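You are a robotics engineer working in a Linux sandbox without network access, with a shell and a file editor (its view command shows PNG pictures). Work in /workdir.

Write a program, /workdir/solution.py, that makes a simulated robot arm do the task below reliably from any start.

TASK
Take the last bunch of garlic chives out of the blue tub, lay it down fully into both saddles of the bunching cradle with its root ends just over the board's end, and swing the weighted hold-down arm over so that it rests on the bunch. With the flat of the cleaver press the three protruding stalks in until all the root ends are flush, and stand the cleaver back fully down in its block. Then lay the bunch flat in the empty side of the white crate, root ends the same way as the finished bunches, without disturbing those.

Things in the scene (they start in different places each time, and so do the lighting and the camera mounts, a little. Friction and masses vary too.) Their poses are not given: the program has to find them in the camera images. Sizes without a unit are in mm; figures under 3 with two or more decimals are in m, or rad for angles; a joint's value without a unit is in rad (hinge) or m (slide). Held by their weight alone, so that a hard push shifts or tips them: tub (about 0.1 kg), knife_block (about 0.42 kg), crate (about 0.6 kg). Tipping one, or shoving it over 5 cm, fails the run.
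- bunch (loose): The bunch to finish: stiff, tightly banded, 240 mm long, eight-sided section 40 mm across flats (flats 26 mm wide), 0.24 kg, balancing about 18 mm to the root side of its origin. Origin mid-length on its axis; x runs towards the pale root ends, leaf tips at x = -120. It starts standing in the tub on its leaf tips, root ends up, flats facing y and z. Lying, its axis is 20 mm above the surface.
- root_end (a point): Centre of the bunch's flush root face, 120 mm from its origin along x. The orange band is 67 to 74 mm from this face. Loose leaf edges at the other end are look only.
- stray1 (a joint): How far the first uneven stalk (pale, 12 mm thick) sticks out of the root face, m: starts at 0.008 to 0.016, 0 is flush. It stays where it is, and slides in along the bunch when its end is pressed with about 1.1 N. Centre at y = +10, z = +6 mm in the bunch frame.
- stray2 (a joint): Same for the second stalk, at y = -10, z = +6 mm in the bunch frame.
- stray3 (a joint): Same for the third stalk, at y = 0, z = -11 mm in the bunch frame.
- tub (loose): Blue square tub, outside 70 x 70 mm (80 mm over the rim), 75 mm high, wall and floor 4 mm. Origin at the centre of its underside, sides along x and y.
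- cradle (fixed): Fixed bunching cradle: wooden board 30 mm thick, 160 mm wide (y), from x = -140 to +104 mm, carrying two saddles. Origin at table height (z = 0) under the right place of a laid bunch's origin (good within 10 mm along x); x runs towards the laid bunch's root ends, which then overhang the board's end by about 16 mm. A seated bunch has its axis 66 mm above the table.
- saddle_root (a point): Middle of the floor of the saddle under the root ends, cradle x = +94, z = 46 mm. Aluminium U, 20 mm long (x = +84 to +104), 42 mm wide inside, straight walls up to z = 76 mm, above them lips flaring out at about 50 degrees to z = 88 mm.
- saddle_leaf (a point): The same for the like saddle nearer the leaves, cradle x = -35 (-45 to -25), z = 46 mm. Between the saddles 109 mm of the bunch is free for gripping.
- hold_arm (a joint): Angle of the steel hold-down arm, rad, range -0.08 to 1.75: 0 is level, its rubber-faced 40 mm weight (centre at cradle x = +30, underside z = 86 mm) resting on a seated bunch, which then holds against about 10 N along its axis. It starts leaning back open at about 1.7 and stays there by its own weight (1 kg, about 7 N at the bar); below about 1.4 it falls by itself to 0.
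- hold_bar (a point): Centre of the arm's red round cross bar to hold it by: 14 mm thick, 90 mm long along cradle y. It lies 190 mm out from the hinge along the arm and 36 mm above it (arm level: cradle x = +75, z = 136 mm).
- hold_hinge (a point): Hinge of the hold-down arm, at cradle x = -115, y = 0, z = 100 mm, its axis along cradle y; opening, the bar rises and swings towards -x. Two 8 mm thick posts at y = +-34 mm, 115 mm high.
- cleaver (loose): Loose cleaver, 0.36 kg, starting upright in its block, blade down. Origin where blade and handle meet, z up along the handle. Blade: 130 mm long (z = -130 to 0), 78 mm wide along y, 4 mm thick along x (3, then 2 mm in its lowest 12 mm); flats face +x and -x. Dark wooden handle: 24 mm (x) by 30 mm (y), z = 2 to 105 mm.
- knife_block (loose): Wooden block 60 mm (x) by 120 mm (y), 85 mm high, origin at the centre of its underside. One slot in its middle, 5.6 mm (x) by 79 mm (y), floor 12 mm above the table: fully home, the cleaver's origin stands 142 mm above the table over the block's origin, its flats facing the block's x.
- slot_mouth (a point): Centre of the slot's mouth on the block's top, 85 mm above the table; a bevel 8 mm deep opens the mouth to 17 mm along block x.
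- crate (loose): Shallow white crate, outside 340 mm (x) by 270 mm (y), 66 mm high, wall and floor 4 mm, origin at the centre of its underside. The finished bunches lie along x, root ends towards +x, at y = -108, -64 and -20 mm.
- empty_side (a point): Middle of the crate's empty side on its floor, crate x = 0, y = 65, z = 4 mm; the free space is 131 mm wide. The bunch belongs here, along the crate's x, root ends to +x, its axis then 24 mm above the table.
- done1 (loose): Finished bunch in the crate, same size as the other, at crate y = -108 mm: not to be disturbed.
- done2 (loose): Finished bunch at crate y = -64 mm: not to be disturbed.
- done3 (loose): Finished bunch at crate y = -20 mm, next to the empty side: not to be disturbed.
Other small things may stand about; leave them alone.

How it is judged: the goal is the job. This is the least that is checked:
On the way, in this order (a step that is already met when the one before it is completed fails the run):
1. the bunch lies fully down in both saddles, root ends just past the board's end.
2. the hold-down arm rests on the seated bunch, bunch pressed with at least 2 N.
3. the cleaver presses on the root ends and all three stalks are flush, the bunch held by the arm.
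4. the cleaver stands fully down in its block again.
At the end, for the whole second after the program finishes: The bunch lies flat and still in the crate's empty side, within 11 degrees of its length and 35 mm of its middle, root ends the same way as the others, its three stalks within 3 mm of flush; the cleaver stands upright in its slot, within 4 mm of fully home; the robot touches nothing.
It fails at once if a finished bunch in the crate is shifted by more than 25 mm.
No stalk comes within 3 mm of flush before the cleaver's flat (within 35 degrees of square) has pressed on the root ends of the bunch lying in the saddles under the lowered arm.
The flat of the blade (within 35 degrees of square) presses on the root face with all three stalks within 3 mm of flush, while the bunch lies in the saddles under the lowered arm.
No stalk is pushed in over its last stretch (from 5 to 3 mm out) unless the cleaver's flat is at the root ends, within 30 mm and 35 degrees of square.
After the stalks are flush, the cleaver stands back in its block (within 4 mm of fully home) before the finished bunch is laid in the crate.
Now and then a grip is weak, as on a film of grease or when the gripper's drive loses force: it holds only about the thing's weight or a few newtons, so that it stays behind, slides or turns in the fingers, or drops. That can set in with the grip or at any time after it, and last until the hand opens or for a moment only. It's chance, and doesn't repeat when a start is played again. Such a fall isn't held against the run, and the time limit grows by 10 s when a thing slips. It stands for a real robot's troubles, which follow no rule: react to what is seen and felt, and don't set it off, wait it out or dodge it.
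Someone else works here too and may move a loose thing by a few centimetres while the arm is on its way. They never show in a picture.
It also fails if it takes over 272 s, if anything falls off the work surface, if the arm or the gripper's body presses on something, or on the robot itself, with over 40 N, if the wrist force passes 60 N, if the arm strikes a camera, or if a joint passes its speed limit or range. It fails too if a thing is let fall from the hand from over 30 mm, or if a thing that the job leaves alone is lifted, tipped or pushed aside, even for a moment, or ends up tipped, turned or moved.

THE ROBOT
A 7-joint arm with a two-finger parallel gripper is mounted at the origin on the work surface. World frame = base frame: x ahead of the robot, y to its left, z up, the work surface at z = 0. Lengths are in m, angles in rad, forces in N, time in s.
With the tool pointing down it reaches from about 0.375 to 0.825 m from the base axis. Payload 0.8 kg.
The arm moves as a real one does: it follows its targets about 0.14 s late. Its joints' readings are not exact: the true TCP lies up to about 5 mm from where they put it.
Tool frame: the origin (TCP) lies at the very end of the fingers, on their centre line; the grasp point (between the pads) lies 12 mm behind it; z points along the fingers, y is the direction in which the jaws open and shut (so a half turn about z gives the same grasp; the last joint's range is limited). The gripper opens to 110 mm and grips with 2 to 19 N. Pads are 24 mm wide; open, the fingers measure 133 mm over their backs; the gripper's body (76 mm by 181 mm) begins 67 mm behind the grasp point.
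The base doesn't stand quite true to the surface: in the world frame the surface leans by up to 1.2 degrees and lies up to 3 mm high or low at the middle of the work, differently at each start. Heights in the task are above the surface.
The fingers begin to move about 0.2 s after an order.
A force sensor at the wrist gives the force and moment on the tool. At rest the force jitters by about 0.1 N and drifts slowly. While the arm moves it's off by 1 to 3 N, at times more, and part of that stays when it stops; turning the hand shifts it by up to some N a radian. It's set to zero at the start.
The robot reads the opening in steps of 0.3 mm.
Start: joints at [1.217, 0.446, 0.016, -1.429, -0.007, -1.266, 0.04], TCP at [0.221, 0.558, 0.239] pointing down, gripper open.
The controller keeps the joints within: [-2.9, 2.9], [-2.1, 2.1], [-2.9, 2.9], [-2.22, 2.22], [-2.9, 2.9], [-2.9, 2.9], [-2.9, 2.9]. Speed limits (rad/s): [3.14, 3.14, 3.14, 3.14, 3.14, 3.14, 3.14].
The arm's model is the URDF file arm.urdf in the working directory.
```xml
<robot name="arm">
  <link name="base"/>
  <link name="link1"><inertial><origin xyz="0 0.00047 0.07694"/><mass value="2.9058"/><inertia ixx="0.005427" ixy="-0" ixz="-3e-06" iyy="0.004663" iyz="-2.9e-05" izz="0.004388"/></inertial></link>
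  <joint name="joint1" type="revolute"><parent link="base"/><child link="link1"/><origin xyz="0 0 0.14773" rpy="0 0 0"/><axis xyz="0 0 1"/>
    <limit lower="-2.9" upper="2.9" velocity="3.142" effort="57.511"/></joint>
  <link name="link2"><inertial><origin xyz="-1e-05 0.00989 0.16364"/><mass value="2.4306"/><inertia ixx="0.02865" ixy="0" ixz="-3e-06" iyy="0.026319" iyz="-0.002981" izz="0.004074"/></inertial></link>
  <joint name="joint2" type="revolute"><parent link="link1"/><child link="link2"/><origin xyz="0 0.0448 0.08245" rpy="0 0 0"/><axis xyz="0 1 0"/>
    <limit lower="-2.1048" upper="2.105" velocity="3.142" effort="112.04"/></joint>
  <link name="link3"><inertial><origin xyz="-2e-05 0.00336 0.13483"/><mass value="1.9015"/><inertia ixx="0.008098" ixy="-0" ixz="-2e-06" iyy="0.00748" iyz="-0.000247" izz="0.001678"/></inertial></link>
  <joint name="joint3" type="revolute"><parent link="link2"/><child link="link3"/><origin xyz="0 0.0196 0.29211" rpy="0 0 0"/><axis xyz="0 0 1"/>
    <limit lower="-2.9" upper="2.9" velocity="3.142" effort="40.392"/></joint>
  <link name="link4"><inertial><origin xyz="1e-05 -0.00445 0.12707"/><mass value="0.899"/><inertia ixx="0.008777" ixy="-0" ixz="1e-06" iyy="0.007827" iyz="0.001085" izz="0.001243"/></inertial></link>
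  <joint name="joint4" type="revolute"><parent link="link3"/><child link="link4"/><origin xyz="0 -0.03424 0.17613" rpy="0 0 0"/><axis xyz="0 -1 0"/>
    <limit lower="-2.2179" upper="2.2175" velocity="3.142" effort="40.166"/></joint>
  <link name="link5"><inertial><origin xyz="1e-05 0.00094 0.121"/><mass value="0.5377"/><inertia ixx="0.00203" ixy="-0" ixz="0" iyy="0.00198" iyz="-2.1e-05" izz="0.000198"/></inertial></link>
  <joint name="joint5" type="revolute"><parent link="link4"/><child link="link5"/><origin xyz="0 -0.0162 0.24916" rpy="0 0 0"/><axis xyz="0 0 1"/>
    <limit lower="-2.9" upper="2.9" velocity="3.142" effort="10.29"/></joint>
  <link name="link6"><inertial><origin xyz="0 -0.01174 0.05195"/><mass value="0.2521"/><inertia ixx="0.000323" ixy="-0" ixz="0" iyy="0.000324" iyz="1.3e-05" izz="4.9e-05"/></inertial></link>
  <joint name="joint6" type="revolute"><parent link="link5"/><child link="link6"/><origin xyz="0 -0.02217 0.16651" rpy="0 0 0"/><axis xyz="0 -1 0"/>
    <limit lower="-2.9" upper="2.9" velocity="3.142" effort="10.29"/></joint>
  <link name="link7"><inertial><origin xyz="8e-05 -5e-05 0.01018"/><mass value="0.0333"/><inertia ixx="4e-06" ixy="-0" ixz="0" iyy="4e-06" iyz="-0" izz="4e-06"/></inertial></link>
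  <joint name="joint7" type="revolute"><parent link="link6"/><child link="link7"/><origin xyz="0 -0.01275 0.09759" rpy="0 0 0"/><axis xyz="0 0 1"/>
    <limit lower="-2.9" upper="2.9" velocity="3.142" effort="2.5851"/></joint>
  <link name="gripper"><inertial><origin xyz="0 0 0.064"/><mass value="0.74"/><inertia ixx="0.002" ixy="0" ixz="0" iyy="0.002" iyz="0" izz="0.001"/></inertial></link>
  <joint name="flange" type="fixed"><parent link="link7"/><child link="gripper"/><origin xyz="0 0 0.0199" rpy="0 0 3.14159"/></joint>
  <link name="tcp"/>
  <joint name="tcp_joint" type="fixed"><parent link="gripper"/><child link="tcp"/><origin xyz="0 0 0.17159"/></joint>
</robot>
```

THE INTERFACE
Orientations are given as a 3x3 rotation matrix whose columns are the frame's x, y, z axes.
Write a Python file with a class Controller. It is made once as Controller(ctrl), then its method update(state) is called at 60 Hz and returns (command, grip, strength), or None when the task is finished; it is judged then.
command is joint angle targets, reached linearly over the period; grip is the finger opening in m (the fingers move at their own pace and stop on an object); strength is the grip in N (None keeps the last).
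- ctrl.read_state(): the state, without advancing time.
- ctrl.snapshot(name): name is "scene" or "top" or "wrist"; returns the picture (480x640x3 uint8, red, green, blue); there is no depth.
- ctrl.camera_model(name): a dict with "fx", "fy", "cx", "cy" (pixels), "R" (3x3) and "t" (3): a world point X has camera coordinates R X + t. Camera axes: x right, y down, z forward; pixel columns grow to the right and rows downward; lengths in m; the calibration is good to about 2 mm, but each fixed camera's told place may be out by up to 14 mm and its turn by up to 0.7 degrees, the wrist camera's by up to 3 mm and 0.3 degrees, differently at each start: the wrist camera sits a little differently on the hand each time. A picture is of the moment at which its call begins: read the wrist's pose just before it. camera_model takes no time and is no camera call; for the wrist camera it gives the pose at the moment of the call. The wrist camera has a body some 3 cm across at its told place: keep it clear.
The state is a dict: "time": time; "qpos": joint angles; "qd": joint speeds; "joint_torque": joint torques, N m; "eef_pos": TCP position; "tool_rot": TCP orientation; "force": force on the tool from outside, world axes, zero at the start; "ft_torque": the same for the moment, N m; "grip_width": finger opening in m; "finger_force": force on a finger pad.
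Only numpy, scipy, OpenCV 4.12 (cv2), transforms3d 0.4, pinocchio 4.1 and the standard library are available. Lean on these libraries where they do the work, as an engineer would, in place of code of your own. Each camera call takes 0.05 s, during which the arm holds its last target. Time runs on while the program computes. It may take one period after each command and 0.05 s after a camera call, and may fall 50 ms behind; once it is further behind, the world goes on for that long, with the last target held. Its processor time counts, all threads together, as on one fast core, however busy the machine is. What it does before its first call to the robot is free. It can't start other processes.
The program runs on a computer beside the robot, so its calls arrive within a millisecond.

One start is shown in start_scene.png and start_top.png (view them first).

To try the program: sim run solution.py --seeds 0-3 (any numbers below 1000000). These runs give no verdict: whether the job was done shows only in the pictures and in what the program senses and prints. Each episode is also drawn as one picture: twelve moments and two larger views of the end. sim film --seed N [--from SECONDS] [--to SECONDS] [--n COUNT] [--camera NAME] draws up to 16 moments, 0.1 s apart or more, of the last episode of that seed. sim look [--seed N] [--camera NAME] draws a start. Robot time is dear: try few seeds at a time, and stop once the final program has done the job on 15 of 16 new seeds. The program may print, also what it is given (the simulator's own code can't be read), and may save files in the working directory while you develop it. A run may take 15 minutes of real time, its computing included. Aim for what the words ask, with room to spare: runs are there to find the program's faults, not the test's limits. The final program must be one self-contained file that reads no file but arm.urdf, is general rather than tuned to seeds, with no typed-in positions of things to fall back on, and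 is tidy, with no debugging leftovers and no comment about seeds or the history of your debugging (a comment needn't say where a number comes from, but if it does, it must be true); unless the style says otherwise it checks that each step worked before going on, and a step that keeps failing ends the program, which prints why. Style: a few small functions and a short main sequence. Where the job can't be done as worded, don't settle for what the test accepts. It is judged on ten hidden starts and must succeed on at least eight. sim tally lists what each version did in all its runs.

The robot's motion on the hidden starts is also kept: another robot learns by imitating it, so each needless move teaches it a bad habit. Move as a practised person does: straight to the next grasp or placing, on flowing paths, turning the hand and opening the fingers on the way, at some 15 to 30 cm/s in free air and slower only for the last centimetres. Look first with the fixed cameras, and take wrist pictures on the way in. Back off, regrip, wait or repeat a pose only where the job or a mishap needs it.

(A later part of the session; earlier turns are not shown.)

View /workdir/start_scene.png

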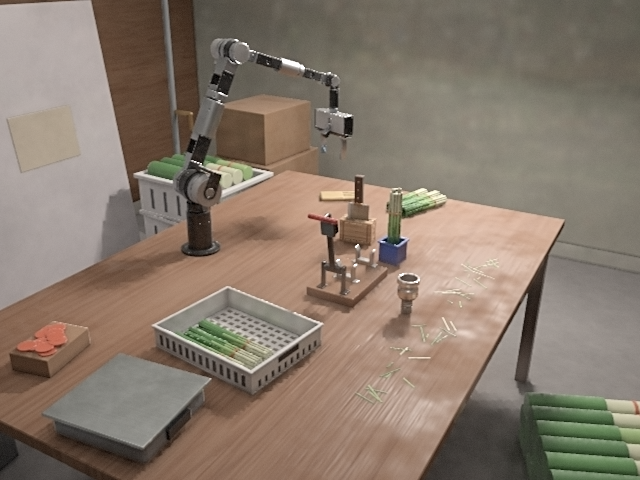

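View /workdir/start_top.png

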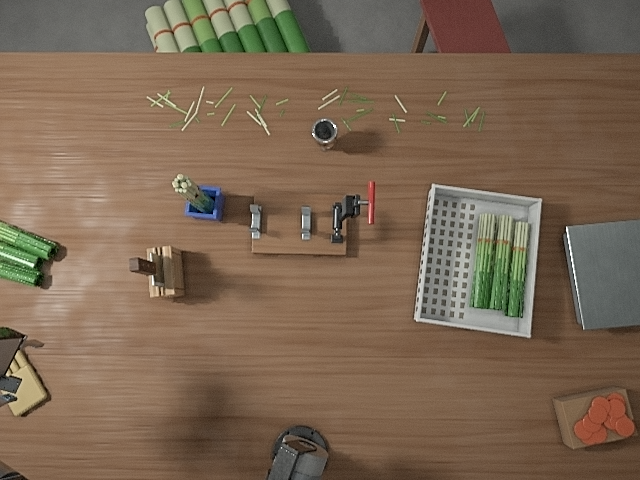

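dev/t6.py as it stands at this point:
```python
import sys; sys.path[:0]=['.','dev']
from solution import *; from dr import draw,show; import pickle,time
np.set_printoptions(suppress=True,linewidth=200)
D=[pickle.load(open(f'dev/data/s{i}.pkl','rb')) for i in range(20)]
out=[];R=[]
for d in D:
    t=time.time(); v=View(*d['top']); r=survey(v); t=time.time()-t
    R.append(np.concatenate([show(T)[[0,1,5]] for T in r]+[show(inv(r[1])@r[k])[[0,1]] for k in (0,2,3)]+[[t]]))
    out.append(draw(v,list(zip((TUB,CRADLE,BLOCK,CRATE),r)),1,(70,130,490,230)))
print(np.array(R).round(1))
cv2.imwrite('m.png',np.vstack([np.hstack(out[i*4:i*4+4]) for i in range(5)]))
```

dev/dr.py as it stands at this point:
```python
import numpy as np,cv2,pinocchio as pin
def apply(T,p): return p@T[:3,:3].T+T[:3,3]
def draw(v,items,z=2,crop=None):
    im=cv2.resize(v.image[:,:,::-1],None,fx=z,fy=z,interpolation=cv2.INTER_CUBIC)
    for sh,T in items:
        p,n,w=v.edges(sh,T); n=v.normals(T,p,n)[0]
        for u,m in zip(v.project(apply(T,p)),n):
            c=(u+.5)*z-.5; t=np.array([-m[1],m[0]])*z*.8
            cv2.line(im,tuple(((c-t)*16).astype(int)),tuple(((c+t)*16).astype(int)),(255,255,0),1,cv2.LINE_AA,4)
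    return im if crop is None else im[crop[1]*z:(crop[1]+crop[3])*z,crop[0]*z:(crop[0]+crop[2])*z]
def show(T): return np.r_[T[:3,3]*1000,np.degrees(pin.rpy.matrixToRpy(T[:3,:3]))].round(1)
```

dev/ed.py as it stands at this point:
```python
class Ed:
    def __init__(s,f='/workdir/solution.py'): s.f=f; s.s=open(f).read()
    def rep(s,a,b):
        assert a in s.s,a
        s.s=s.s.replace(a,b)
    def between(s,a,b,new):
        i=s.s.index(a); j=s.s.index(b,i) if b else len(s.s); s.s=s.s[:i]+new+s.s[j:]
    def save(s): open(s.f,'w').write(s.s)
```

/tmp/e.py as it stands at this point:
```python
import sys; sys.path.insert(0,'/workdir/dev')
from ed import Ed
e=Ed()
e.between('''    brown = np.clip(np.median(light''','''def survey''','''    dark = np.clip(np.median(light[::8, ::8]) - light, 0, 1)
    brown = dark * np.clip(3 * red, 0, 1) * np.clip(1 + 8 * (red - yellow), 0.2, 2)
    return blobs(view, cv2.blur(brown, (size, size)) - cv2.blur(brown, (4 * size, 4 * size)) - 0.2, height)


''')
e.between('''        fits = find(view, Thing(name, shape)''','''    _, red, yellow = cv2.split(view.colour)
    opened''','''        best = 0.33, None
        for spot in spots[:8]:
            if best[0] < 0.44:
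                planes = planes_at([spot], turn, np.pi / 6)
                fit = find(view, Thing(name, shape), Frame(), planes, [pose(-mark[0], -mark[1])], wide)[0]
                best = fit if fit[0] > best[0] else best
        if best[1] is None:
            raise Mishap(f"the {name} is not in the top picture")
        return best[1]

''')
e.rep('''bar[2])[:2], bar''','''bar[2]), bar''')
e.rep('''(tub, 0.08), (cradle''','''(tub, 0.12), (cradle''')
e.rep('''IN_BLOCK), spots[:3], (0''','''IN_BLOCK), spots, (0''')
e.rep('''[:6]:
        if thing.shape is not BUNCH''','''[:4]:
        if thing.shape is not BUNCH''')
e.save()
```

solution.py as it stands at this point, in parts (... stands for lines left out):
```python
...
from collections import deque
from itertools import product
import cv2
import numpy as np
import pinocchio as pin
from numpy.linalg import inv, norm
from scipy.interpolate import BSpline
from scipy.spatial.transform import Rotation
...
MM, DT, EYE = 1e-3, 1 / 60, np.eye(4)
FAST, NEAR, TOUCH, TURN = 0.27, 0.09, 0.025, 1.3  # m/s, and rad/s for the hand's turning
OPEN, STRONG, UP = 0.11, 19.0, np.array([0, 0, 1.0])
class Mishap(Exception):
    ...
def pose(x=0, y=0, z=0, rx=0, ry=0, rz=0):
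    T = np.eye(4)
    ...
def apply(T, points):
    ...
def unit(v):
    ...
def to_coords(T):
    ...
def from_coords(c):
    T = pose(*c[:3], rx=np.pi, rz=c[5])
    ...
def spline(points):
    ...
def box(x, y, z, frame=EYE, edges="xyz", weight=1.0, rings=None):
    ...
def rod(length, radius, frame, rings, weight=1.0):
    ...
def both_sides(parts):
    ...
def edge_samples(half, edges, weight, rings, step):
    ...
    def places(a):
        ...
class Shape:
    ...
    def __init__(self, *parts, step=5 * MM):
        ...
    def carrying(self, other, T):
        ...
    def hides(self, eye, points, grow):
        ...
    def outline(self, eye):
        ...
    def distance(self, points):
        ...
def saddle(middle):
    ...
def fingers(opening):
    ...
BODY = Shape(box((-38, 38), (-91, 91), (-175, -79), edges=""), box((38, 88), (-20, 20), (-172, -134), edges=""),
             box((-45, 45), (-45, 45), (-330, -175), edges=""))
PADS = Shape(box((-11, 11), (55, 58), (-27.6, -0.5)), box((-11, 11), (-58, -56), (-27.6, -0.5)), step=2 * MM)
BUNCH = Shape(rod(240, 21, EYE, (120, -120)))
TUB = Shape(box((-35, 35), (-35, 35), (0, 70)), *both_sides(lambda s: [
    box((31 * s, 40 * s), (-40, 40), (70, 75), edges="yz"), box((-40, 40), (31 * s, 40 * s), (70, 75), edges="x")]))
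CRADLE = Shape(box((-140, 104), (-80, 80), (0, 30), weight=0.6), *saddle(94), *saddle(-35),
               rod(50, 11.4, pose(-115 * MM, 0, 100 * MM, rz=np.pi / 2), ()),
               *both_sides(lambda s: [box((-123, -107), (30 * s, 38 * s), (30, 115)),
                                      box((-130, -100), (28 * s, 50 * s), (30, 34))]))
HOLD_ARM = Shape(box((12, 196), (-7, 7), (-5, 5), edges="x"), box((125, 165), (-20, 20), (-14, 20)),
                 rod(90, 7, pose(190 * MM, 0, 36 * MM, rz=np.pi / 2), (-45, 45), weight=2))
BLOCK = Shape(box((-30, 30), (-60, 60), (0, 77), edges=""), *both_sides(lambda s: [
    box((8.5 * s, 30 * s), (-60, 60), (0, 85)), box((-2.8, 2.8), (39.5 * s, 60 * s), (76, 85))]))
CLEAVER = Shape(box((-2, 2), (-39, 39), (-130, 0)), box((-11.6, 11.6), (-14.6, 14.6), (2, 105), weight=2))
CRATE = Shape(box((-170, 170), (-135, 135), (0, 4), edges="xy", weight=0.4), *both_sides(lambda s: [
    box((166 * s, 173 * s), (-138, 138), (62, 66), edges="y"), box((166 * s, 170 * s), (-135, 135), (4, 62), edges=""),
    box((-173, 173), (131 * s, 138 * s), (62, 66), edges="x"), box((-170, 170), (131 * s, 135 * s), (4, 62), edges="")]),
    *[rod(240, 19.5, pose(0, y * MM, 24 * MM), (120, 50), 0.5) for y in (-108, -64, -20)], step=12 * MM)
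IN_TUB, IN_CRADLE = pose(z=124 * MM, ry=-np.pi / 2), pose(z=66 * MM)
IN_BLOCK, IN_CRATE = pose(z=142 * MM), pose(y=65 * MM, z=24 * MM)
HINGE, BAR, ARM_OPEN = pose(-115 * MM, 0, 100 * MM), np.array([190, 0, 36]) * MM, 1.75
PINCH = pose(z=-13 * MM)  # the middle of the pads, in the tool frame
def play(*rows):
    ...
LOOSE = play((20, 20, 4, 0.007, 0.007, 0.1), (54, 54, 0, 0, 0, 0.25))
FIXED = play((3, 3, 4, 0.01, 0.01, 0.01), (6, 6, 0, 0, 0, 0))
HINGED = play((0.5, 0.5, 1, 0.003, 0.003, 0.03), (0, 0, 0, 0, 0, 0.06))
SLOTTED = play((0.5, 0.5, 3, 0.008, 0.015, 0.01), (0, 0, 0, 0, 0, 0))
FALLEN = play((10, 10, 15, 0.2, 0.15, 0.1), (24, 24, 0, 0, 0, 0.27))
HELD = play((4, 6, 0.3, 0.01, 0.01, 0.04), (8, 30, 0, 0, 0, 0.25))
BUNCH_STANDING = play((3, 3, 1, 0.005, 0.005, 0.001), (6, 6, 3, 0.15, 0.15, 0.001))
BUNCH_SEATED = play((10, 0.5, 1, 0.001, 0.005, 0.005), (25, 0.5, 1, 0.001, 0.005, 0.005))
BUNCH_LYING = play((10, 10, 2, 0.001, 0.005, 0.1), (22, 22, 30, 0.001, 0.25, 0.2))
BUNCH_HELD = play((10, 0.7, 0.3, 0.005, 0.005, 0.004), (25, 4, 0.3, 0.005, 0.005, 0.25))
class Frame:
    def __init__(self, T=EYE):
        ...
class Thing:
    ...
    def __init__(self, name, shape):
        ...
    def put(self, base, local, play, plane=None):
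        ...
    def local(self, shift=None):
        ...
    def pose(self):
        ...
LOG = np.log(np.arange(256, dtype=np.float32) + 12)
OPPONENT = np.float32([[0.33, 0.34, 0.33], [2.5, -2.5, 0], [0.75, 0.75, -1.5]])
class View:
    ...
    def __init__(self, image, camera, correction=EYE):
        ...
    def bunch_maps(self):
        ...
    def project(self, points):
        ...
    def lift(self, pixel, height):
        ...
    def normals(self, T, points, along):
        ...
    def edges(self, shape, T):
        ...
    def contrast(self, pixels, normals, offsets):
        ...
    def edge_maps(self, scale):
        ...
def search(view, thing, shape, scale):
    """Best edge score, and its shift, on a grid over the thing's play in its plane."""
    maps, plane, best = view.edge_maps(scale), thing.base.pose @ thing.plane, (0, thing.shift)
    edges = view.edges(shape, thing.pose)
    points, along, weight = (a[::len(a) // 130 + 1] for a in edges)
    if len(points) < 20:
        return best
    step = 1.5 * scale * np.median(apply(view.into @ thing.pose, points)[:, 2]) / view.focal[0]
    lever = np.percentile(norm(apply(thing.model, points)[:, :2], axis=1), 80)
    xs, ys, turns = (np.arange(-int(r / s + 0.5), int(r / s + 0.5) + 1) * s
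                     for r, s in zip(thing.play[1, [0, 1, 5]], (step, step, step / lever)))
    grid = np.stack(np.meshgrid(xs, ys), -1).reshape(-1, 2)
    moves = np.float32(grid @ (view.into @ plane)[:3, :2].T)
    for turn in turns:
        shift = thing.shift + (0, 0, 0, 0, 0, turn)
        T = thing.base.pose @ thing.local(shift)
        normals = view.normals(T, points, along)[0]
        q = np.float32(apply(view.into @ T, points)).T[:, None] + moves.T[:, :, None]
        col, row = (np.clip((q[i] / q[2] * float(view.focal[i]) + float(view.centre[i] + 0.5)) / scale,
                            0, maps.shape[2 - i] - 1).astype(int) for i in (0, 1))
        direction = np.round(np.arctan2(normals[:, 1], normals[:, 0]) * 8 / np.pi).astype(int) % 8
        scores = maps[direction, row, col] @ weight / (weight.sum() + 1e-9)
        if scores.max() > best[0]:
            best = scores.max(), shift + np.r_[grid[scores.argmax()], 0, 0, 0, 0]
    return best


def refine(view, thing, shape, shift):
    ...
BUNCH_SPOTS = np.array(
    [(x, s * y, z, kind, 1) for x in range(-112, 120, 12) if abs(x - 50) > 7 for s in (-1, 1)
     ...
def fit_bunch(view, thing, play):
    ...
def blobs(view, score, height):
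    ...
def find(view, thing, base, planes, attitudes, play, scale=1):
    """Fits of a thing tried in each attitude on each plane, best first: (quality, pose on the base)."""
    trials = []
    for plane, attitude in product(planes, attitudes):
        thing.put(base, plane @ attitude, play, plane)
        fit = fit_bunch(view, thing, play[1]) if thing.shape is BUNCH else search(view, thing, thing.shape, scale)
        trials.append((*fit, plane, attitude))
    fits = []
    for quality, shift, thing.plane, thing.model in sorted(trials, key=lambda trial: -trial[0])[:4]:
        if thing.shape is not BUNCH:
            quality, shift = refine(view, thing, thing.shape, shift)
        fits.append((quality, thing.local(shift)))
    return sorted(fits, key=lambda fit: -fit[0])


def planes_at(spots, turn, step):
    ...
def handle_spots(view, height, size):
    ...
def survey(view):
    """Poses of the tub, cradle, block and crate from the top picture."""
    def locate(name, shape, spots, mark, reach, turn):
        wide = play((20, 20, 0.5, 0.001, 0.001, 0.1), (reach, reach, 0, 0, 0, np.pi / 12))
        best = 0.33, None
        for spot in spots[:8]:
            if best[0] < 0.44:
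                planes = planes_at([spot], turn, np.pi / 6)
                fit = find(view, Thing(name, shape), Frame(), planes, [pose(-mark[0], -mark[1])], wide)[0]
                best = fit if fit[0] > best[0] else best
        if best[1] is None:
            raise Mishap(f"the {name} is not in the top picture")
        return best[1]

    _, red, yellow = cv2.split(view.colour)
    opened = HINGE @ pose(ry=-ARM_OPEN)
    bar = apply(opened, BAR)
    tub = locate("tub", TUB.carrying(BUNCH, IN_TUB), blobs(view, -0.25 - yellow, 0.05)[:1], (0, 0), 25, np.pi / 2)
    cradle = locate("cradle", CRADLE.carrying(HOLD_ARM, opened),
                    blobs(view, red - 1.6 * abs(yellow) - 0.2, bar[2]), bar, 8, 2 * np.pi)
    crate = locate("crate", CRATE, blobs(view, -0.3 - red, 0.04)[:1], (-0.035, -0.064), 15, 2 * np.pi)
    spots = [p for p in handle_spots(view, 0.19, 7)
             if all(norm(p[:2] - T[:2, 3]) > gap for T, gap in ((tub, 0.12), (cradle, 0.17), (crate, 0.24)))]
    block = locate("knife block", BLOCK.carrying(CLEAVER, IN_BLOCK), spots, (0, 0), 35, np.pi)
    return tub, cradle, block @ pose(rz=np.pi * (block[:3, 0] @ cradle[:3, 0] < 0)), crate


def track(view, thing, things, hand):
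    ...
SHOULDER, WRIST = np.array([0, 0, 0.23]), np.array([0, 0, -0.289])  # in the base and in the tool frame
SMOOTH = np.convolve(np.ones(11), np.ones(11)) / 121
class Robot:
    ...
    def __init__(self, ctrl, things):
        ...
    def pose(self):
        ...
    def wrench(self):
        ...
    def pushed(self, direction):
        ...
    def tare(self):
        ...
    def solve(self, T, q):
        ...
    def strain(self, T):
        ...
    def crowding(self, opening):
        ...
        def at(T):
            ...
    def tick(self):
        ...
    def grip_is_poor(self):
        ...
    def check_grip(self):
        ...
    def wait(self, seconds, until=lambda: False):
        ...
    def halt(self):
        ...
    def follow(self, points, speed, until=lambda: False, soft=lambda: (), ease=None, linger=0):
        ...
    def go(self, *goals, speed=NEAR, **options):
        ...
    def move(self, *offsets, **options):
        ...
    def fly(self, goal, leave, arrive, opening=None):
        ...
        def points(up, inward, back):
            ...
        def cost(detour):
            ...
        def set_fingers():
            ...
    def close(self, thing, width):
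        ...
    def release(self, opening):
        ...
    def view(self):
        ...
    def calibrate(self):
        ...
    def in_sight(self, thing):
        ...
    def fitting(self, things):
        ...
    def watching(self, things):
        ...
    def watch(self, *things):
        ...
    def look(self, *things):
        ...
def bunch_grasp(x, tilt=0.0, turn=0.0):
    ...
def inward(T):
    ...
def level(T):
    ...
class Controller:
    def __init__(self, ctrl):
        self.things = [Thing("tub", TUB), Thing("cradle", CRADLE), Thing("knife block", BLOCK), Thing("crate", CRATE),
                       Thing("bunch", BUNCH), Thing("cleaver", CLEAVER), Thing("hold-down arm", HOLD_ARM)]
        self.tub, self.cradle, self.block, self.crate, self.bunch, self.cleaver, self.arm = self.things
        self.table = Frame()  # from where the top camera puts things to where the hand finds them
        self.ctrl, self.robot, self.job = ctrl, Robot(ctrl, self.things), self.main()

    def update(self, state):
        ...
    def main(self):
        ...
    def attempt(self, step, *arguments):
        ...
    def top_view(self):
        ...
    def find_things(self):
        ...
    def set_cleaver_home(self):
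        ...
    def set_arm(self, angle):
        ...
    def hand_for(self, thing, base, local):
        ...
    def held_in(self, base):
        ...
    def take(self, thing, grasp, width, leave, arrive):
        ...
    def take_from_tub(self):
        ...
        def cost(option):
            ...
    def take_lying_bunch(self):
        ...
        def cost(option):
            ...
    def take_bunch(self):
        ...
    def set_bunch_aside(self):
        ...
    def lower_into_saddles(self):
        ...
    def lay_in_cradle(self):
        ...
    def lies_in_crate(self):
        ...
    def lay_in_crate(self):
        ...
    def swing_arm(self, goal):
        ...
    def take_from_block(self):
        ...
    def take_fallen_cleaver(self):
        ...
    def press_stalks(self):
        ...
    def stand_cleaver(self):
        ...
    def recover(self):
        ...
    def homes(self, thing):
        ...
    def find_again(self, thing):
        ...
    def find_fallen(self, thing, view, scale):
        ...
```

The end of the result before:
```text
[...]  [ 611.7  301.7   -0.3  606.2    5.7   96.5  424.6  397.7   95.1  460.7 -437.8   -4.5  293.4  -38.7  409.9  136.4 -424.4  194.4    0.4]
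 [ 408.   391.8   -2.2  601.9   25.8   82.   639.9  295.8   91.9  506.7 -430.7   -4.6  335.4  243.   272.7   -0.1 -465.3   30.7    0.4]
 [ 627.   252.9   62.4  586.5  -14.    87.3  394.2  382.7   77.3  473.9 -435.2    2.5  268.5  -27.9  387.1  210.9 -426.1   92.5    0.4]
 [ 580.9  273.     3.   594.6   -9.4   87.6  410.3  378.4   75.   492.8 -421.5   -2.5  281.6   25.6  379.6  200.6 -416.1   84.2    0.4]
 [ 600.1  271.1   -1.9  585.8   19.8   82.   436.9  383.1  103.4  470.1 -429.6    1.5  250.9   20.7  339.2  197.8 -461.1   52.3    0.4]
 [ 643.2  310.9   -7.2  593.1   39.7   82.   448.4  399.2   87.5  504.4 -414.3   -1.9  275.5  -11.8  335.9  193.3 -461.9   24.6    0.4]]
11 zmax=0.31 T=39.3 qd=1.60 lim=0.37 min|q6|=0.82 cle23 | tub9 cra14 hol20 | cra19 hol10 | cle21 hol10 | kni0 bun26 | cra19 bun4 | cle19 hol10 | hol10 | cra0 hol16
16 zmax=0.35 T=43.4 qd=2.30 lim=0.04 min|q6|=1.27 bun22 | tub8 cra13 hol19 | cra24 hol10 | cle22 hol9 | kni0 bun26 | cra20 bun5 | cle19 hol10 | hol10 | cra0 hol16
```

```bash
cd /workdir && sed -i 's/key=lambda trial: -trial\[0\])\[:4\]/key=lambda trial: -trial[0])[:6]/' solution.py && python3 dev/t6.py | cut -c1-200 | sed -n 9,12p; cat > dev/t12.py <<'EOF'
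import sys; sys.path[:0]=['.','dev']
import solution as S; from solution import *; import pickle
from dr import show
np.set_printoptions(suppress=True,linewidth=200,precision=2)
_f=S.find
def f(view,thing,base,planes,*a):
    r=_f(view,thing,base,planes,*a)
    if thing.name=='knife block': print(planes[0][:2,3],[(round(float(q),2),show(T)[[0,1,5]].round()) for q,T in r])
    return r
S.find=f
d=pickle.load(open(f'dev/data/s10.pkl','rb')); survey(View(*d['top']))
EOF
python3 dev/t12.py
```

```text
 [ 428.5  361.1  -15.1  582.3   21.5   94.9  618.6  255.3   78.1  470.7 -452.4    1.6  351.3  124.4  229.9  -56.  -462.8  151.2    0.5]
 [ 628.8  278.2   68.5  627.1   -7.2   94.5  473.3  397.5   73.   528.6 -422.2    7.   284.3  -24.2  415.5  121.5 -406.   130.9    0.5]
 [ 411.8  386.7   -3.9  617.2  -16.8   84.4  639.9  279.9   72.3  476.4 -436.7   -3.1  381.4  244.   297.4    6.5 -431.7   99.1    1.1]
 [ 436.3  351.3   13.2  551.     1.    81.7  603.1  267.6   95.6  481.8 -450.8    6.4  330.2  163.9  271.3  -13.2 -457.1    3.6    0.5]
[-0.01  0.59] [(0.23, array([-22., 615.,  11.])), (0.2, array([-22., 604., 160.])), (0.19, array([-18., 614.,  92.])), (0.18, array([-11., 628.,  58.])), (0.18, array([  0., 632., 121.])), (0.17, array([-18., 607.,  36.]))]
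[0.64 0.28] [(0.35, array([640., 280.,  72.])), (0.34, array([638., 282., 113.])), (0.32, array([642., 270.,  91.])), (0.27, array([646., 293.,  41.])), (0.25, array([664., 262., -10.])), (0.22, array([654., 265., 146.]))]
[-0.02  0.53] [(0.15, array([-42., 578., 158.])), (0.14, array([ -4., 572.,  34.])), (0.13, array([-52., 541.,   3.])), (0.12, array([-59., 531.,  90.])), (0.11, array([-49., 547.,  60.])), (0.08, array([-52., 546., 121.]))]
[ 0.31 -0.73] [(0.18, array([ 314., -771.,   16.])), (0.16, array([ 328., -758.,  155.])), (0.15, array([ 331., -719.,   65.])), (0.15, array([ 334., -695.,   11.])), (0.15, array([ 310., -734.,   95.])), (0.14, array([ 310., -741.,  115.]))]
[0.29 0.61] [(0.29, array([277., 653., 160.])), (0.28, array([292., 655.,  19.])), (0.26, array([294., 641.,   2.])), (0.25, array([270., 647.,  90.])), (0.24, array([266., 636.,  62.])), (0.22, array([296., 653., 116.]))]
[0.61 0.21] [(0.21, array([589., 244., 148.])), (0.21, array([594., 243.,  88.])), (0.2, array([566., 228.,  21.])), (0.19, array([624., 238.,  60.])), (0.17, array([617., 219.,   4.])), (0.17, array([569., 226., 117.]))]
[ 0.07 -0.64] [(0.23, array([  89., -666.,   80.])), (0.23, array([  85., -668.,   61.])), (0.22, array([  80., -669.,   22.])), (0.21, array([  86., -664.,  120.])), (0.19, array([  98., -676.,   10.])), (0.15, array([  63., -611.,  146.]))]
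[0.22 0.64] [(0.3, array([183., 648., 112.])), (0.28, array([190., 656.,  63.])), (0.26, array([188., 642., 143.])), (0.25, array([212., 638.,  99.])), (0.23, array([182., 636.,  35.])), (0.23, array([190., 665.,   8.]))]
```

```bash
cd /workdir && cp solution.py /tmp/keep.py && sed -i 's|a\[::len(a) // 130 + 1\]|a[::len(a) * scale // 400 + 1]|' solution.py && python3 dev/t12.py | head -2; python3 dev/t6.py | cut -c1-200
```

```text
[-0.01  0.59] [(0.23, array([-22., 613.,  11.])), (0.2, array([-23., 613.,  96.])), (0.2, array([ -8., 625., 157.])), (0.19, array([-20., 608., 121.])), (0.19, array([-22., 609.,  65.])), (0.18, array([-17., 606.,  34.]))]
[0.64 0.28] [(0.46, array([642., 292.,  92.])), (0.42, array([642., 293.,  99.])), (0.35, array([641., 284.,  74.])), (0.29, array([647., 287., 142.])), (0.28, array([638., 282.,  39.])), (0.27, array([645., 294., -12.]))]
[[ 469.1  381.5   -0.   607.7  -14.2   81.5  651.4  293.6  101.4  487.9 -404.6    2.7  371.   195.3  310.9    2.1 -403.8   61.1    0.7]
 [ 582.2  304.7    0.8  581.1   45.8   97.8  418.5  408.3   83.9  493.7 -405.8   -5.6  256.3  -36.4  381.3  111.7 -435.4  148.2    0.7]
 [ 638.7  283.9   -8.9  589.1   -9.5   82.7  457.8  358.1   87.5  526.4 -429.9   -6.9  297.3  -11.7  347.8  177.2 -424.9    8.5    0.6]
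 [ 425.6  360.     8.5  564.4  -25.3   90.5  595.   261.8   88.1  494.4 -442.2   -8.1  386.6  135.2  286.8  -33.3 -416.3   73.9    0.8]
 [ 420.8  388.    10.2  607.7    2.4   82.5  611.5  293.2   86.9  476.4 -433.3   -3.   358.   235.4  288.8   34.  -449.1   73.5    0.7]
 [ 427.5  364.    70.1  607.7   15.6   85.2  643.   278.8   87.4  505.7 -441.5    5.4  332.   208.8  265.2  -13.  -464.1   63.3    0.7]
 [ 595.2  253.3   22.3  589.2  -12.6   88.9  434.2  377.    72.8  491.6 -456.    -5.4  266.    -0.7  386.4  162.8 -445.2   88.7    0.7]
 [ 610.6  264.2   16.3  596.2   22.5   84.7  448.3  338.5   82.3  491.9 -441.     2.3  242.     7.9  301.1  176.2 -471.1   61.4    0.7]
 [ 428.6  361.   -14.9  582.3   21.5   94.9  618.6  255.3   78.2  470.7 -452.5    1.6  351.3  124.4  229.9  -56.  -462.9  151.2    0.6]
 [ 628.8  278.2   68.5  627.1   -7.2   94.5  473.3  397.5   71.9  528.6 -422.2    7.   284.4  -24.1  415.5  121.5 -406.   130.9    0.7]
 [ 411.8  386.7   -3.9  617.2  -16.8   84.4  642.5  292.4   92.2  476.4 -436.7   -3.1  381.6  243.6  310.1    4.8 -431.6   99.3    0.8]
 [ 434.7  342.    11.4  550.9    1.1   81.7  603.1  267.6   95.6  481.8 -450.8    6.4  320.7  164.   271.3  -13.3 -457.1    3.4    0.7]
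 [ 635.1  257.9   18.7  575.4   36.    83.2  413.8  388.7   77.2  514.  -420.5   -2.2  227.4  -32.8  331.   202.4 -460.5    6.7    0.7]
 [ 473.4  389.6   18.1  626.5   30.2   86.   656.1  275.7   76.1  532.2 -445.5    8.   347.8  177.8  246.9  -12.4 -481.1   60.9    0.7]
 [ 611.7  301.7   -0.3  606.2    5.7   96.4  424.5  397.6   95.2  460.2 -444.1   -5.6  293.6  -38.4  409.7  137.  -430.8  195.     0.7]
 [ 407.9  391.8   -2.1  601.9   25.8   82.   640.   295.8   91.9  507.  -428.7   -4.2  335.5  242.9  272.7   -0.2 -463.3   30.9    0.7]
 [ 622.8  247.9   69.   586.5  -14.    87.3  394.2  382.7   77.3  473.9 -435.2    2.5  263.3  -23.9  387.1  210.8 -426.1   92.7    0.7]
 [ 579.1  272.4    5.5  594.6   -9.4   87.6  410.2  378.3   76.3  492.8 -421.6   -2.5  280.9   27.4  379.6  200.5 -416.1   84.4    0.7]
 [ 600.   271.1   -1.9  585.7   19.8   82.   436.9  383.1  103.4  470.  -427.8    1.7  250.8   20.8  339.   197.9 -459.4   52.3    0.7]
 [ 643.1  310.9   -7.2  593.1   39.7   82.   448.4  399.2   87.5  504.4 -414.3   -1.9  275.5  -11.8  335.9  193.3 -461.9   24.8    0.7]]
```

```bash
cd /workdir && cat > /tmp/e.py <<'EOF'
import sys; sys.path.insert(0,'/workdir/dev')
from ed import Ed
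e=Ed()
e.rep('''        return best[1]

''','''        nearby = [best[1] @ pose(x, y, rz=a) for x, y, a in product((-0.006, 0.006), (-0.006, 0.006), (-0.15, 0, 0.15))]
        closer = find(view, Thing(name, shape), Frame(), nearby, [EYE], np.array([wide[0], (0.006, 0.006, 0, 0, 0, 0.08)]))[0]
        return closer[1] if closer[0] > best[0] else best[1]

''')
e.save()
EOF
cp solution.py /tmp/keep2.py; python3 /tmp/e.py; python3 dev/t6.py | cut -c1-200
```

```text
[[ 469.   381.5    0.8  607.8  -14.2   81.5  651.4  293.7  101.8  487.9 -404.6    2.7  370.8  195.9  311.     2.5 -403.9   60.6    1. ]
 [ 582.2  304.7    0.8  581.    45.8   97.9  418.5  408.2   83.2  493.7 -405.8   -5.6  256.2  -36.9  381.4  111.  -435.2  148.6    1. ]
 [ 638.7  283.7  -10.   589.2   -9.5   82.6  457.9  358.1   87.1  526.5 -429.8   -6.9  297.1  -11.3  347.6  177.6 -425.     8.2    1.1]
 [ 425.5  360.1    9.4  564.3  -25.3   90.6  595.1  261.8   88.   493.1 -450.2   -8.3  386.9  134.6  286.7  -33.9 -424.1   75.8    1.2]
 [ 420.   388.2   12.8  607.8    2.4   82.5  611.5  293.2   87.1  476.6 -432.8   -3.2  358.   236.6  288.8   34.3 -448.6   73.2    0.9]
 [ 427.5  364.    70.9  607.7   15.7   85.1  643.   278.8   87.2  506.1 -441.     5.8  331.8  209.   265.2  -12.9 -463.7   62.6    1. ]
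 [ 595.4  253.2   18.9  589.1  -12.6   88.8  434.1  377.    73.5  491.6 -456.    -5.4  265.9   -0.7  386.3  163.2 -445.3   88.2    1. ]
 [ 611.   264.    13.2  596.2   22.6   84.8  448.4  338.3   81.4  491.9 -441.     2.3  241.8    7.4  300.9  176.  -471.1   61.5    0.9]
 [ 428.6  361.   -16.   582.    21.5   95.   618.6  255.3   78.2  470.7 -452.4    1.6  351.5  123.4  229.8  -56.8 -462.5  151.9    0.9]
 [ 628.8  278.4   69.5  627.1   -7.2   94.5  473.3  397.5   72.3  528.6 -422.2    7.   284.5  -24.3  415.5  121.3 -405.9  131.     0.9]
 [ 411.8  386.7   -4.2  617.2  -16.8   84.4  642.6  292.4   92.3  476.  -444.5   -3.2  381.3  244.1  310.2    5.1 -439.6   98.6    1.1]
 [ 435.6  342.    15.4  551.     1.    81.6  603.   267.7   96.1  481.8 -450.8    6.4  320.6  163.8  271.5  -12.6 -457.1    2.8    1. ]
 [ 635.3  257.9   16.8  575.4   36.    83.   413.8  388.7   77.2  514.  -420.5   -2.2  227.6  -32.6  330.5  203.2 -460.5    5.5    1. ]
 [ 473.6  389.9   14.   626.5   30.2   86.   656.1  275.6   75.5  532.2 -445.5    8.   348.   177.7  246.8  -12.3 -481.1   60.6    1. ]
 [ 611.8  301.6   -1.4  606.2    5.6   96.4  424.5  397.6   95.2  460.3 -444.1   -5.7  293.5  -38.4  409.7  137.1 -430.8  195.     1. ]
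 [ 407.9  391.8   -2.2  601.9   25.7   81.9  640.   295.9   92.   506.9 -428.9   -4.3  335.3  243.4  272.8    0.2 -463.4   30.3    0.9]
 [ 622.8  247.9   69.   586.5  -14.    87.3  394.1  382.6   78.   474.5 -433.2    3.3  263.3  -23.7  387.   211.2 -424.1   91.9    0.9]
 [ 578.7  272.5    7.7  594.6   -9.4   87.5  410.3  378.4   75.3  492.8 -420.7   -2.6  281.    28.   379.6  200.8 -415.3   84.1    0.9]
 [ 600.   271.1   -1.9  585.8   19.8   82.1  437.   383.1  104.2  469.9 -425.8    1.8  250.9   20.4  339.4  197.2 -457.3   53.8    0.9]
 [ 643.2  310.8   -8.   593.1   39.7   82.   448.4  399.2   87.7  504.4 -414.3   -1.9  275.4  -11.7  335.8  193.6 -462.    24.4    0.9]]
```

```bash
cd /workdir && cp /tmp/keep2.py solution.py && cat > dev/t13.py <<'EOF'
import sys; sys.path[:0]=['.','dev']
import solution as S; from solution import *; import pickle
np.set_printoptions(suppress=True,linewidth=200,precision=2)
for i in map(int,sys.argv[1:]):
    d=pickle.load(open(f'dev/data/s{i}.pkl','rb'))
    class C:
        read_state=lambda s:d['state']; snapshot=lambda s,n:d[n][0]; camera_model=lambda s,n:d[n][1]
    Robot.calibrate=lambda s:None
    c=Controller(C()); c.find_things(); r=c.robot; crowding=r.crowding(.09); print('seed',i,c.tub.pose[:2,3],c.block.pose[:2,3])
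    for roll in np.arange(4)*np.pi/2:
      for tilt in (.48,.35):
        T = c.bunch.pose @ pose(rx=roll) @ bunch_grasp(18 * MM, tilt)
        there = c.cradle.pose @ pose(0.024, 0, 0.1) @ bunch_grasp(18 * MM, tilt)
        q=r.q
        for cc in np.linspace(r.target,to_coords(T),10): q=r.solve(from_coords(cc),q)
        a=np.array([crowding([pose(*0.06 * UP - 0.04 * T[:3, 2]) @ T, T, there]),3*r.strain(T),norm((to_coords(T) - to_coords(there))[3:])])
        if a.sum()<12: print('  ',round(np.degrees(np.arctan2(T[1,2],T[0,2]))),tilt,a,round(a.sum(),2),q)
EOF
python3 dev/t13.py 16 9 5 8 6 12; python3 dev/dry.py 16
```

View /workdir/m.png

```text
seed 16 [0.62 0.25] [0.39 0.38]
   69 0.48 [0.29 0.07 1.59] 1.95 [-0.17  0.63  0.25 -1.79  1.4  -0.85 -2.28]
   69 0.35 [0.22 0.13 1.59] 1.93 [-0.19  0.69  0.24 -1.81  1.54 -0.96 -2.44]
   159 0.48 [0.29 0.   1.82] 2.11 [ 0.08  1.28  0.53 -0.45  0.3  -2.27 -2.2 ]
   159 0.35 [0.22 0.   1.86] 2.08 [ 0.1   1.38  0.59 -0.3   0.38 -2.4  -2.09]
   -111 0.48 [0.29 0.   3.52] 3.81 [ 0.72  1.42 -0.65 -0.45 -0.14 -2.13  2.22]
   -111 0.35 [0.22 0.   3.57] 3.79 [ 0.7   1.5  -0.66 -0.35 -0.24 -2.24  2.17]
   -21 0.48 [4.43 0.16 2.16] 6.75 [ 1.41  1.19 -1.11 -1.83 -0.66 -0.11  1.99]
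   -21 0.35 [8.13 0.24 2.22] 10.59 [ 1.47  1.39 -1.24 -1.86 -0.77 -0.02  2.26]
seed 9 [0.63 0.28] [0.47 0.4 ]
   69 0.48 [0.29 0.06 1.6 ] 1.96 [-0.17  0.64  0.33 -1.79  1.41 -0.77 -2.27]
   69 0.35 [0.22 0.12 1.61] 1.95 [-0.2   0.7   0.32 -1.81  1.56 -0.88 -2.44]
   159 0.48 [0.29 0.   1.77] 2.06 [ 0.14  1.34  0.57 -0.32  0.3  -2.31 -2.13]
   159 0.35 [0.22 0.11 1.8 ] 2.13 [ 0.18  1.48  0.69 -0.05  0.37 -2.5  -1.96]
   -111 0.48 [0.29 0.   3.66] 3.95 [ 0.66  1.52 -0.61 -0.18 -0.18 -2.3   2.23]
   -111 0.35 [0.22 0.3  3.71] 4.23 [ 0.57  1.7  -0.71  0.17 -0.24 -2.53  2.09]
   -21 0.48 [7.24 0.02 2.25] 9.51 [ 1.4   1.16 -1.05 -1.76 -0.64 -0.21  1.96]
   -21 0.35 [8.13 0.05 2.31] 10.49 [ 1.46  1.33 -1.16 -1.78 -0.76 -0.16  2.21]
seed 5 [0.43 0.36] [0.64 0.28]
   70 0.48 [0.29 3.36 1.58] 5.23 [ 0.15  0.43  0.18 -2.18  1.92 -0.79 -2.66]
   70 0.35 [0.22 4.56 1.58] 6.36 [ 0.16  0.51  0.11 -2.18  2.02 -0.98 -2.81]
   160 0.48 [5.1  0.   1.84] 6.94 [ 0.18  0.91  0.44 -1.28  0.47 -1.74 -2.3 ]
   160 0.35 [8.13 0.   1.88] 10.01 [ 0.15  0.97  0.46 -1.24  0.52 -1.82 -2.29]
   -110 0.48 [0.29 0.05 3.46] 3.8 [ 1.12  1.25 -0.65 -0.88  0.02 -2.07  2.46]
   -110 0.35 [0.22 0.01 3.52] 3.75 [ 1.11  1.32 -0.66 -0.83 -0.03 -2.17  2.43]
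   -20 0.48 [0.29 0.56 2.12] 2.97 [ 1.79  0.95 -0.88 -1.93 -0.8  -0.59  2.25]
   -20 0.35 [0.22 0.61 2.18] 3.01 [ 1.83  1.05 -0.91 -1.94 -0.89 -0.62  2.4 ]
seed 8 [0.43 0.36] [0.62 0.26]
   -15 0.48 [0.29 0.93 2.18] 3.4 [ 1.83  0.98 -0.95 -2.   -0.88 -0.45  2.29]
   -15 0.35 [0.22 1.1  2.23] 3.55 [ 1.87  1.09 -0.98 -2.01 -0.99 -0.47  2.48]
   75 0.48 [0.29 2.99 1.59] 4.87 [ 0.13  0.45  0.17 -2.18  1.77 -0.83 -2.59]
   75 0.35 [0.22 4.01 1.59] 5.82 [ 0.13  0.53  0.12 -2.18  1.88 -1.   -2.75]
   165 0.48 [5.52 0.   1.81] 7.33 [ 0.19  0.93  0.46 -1.23  0.42 -1.81 -2.32]
   165 0.35 [8.13 0.   1.85] 9.97 [ 0.17  1.    0.49 -1.19  0.47 -1.88 -2.3 ]
   -105 0.48 [0.29 0.   3.55] 3.84 [ 1.15  1.23 -0.66 -0.93 -0.03 -2.01  2.41]
   -105 0.35 [0.22 0.   3.6 ] 3.82 [ 1.15  1.3  -0.66 -0.88 -0.08 -2.1   2.38]
seed 6 [0.6  0.25] [0.43 0.38]
   22 0.48 [0.29 2.06 1.79] 4.13 [ 1.09  0.81 -0.8  -2.13 -0.27  0.76  0.73]
   22 0.35 [0.22 2.28 1.82] 4.32 [ 1.18  1.03 -0.94 -2.15 -0.14  1.    0.85]
   112 0.48 [0.29 0.   1.6 ] 1.89 [-0.1   0.86  0.25 -1.33  0.84 -1.45 -2.18]
   112 0.35 [0.22 0.   1.6 ] 1.82 [-0.13  0.91  0.27 -1.31  0.91 -1.52 -2.22]
   -158 0.48 [0.29 3.41 2.22] 5.92 [ 0.34  1.41  0.84 -0.2  -0.65 -2.67 -2.86]
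   -158 0.35 [0.22 3.14 2.28] 5.63 [ 0.33  1.44  0.91 -0.2  -0.58 -2.76 -2.76]
   -68 0.48 [5.17 0.   2.82] 7.99 [ 1.16  1.15 -0.76 -1.28 -0.38 -1.25  2.02]
   -68 0.35 [6.05 0.   2.88] 8.93 [ 1.18  1.21 -0.78 -1.27 -0.44 -1.29  2.07]
seed 12 [0.64 0.26] [0.41 0.39]
   19 0.48 [0.29 1.15 1.77] 3.22 [ 1.06  0.86 -0.8  -2.03 -0.24  0.67  0.76]
   19 0.35 [0.22 1.32 1.8 ] 3.34 [ 1.16  1.08 -0.96 -2.05 -0.12  0.89  0.9 ]
   109 0.48 [0.29 0.   1.6 ] 1.89 [-0.11  0.9   0.28 -1.24  0.84 -1.43 -2.11]
   109 0.35 [0.22 0.   1.61] 1.83 [-0.14  0.96  0.3  -1.23  0.92 -1.49 -2.15]
   -161 0.48 [0.29 2.37 2.24] 4.9 [ 0.32  1.44  1.17 -0.1  -0.85 -2.72 -2.71]
   -161 0.35 [0.22 3.17 2.3 ] 5.69 [ 0.4   1.5   0.99  0.04 -0.65 -2.85 -2.64]
   -71 0.48 [0.29 0.   2.78] 3.07 [ 1.05  1.21 -0.74 -1.1  -0.36 -1.35  1.99]
   -71 0.35 [0.22 0.   2.85] 3.07 [ 1.07  1.27 -0.76 -1.08 -0.43 -1.4   2.03]
16 zmax=0.39 T=41.2 qd=1.79 lim=0.29 min|q6|=0.83  | tub8 cra13 hol19 | cra24 hol10 | cle22 hol9 | kni0 bun26 | cra19 bun4 | cle25 hol10 | hol10 | cra0 hol16
```

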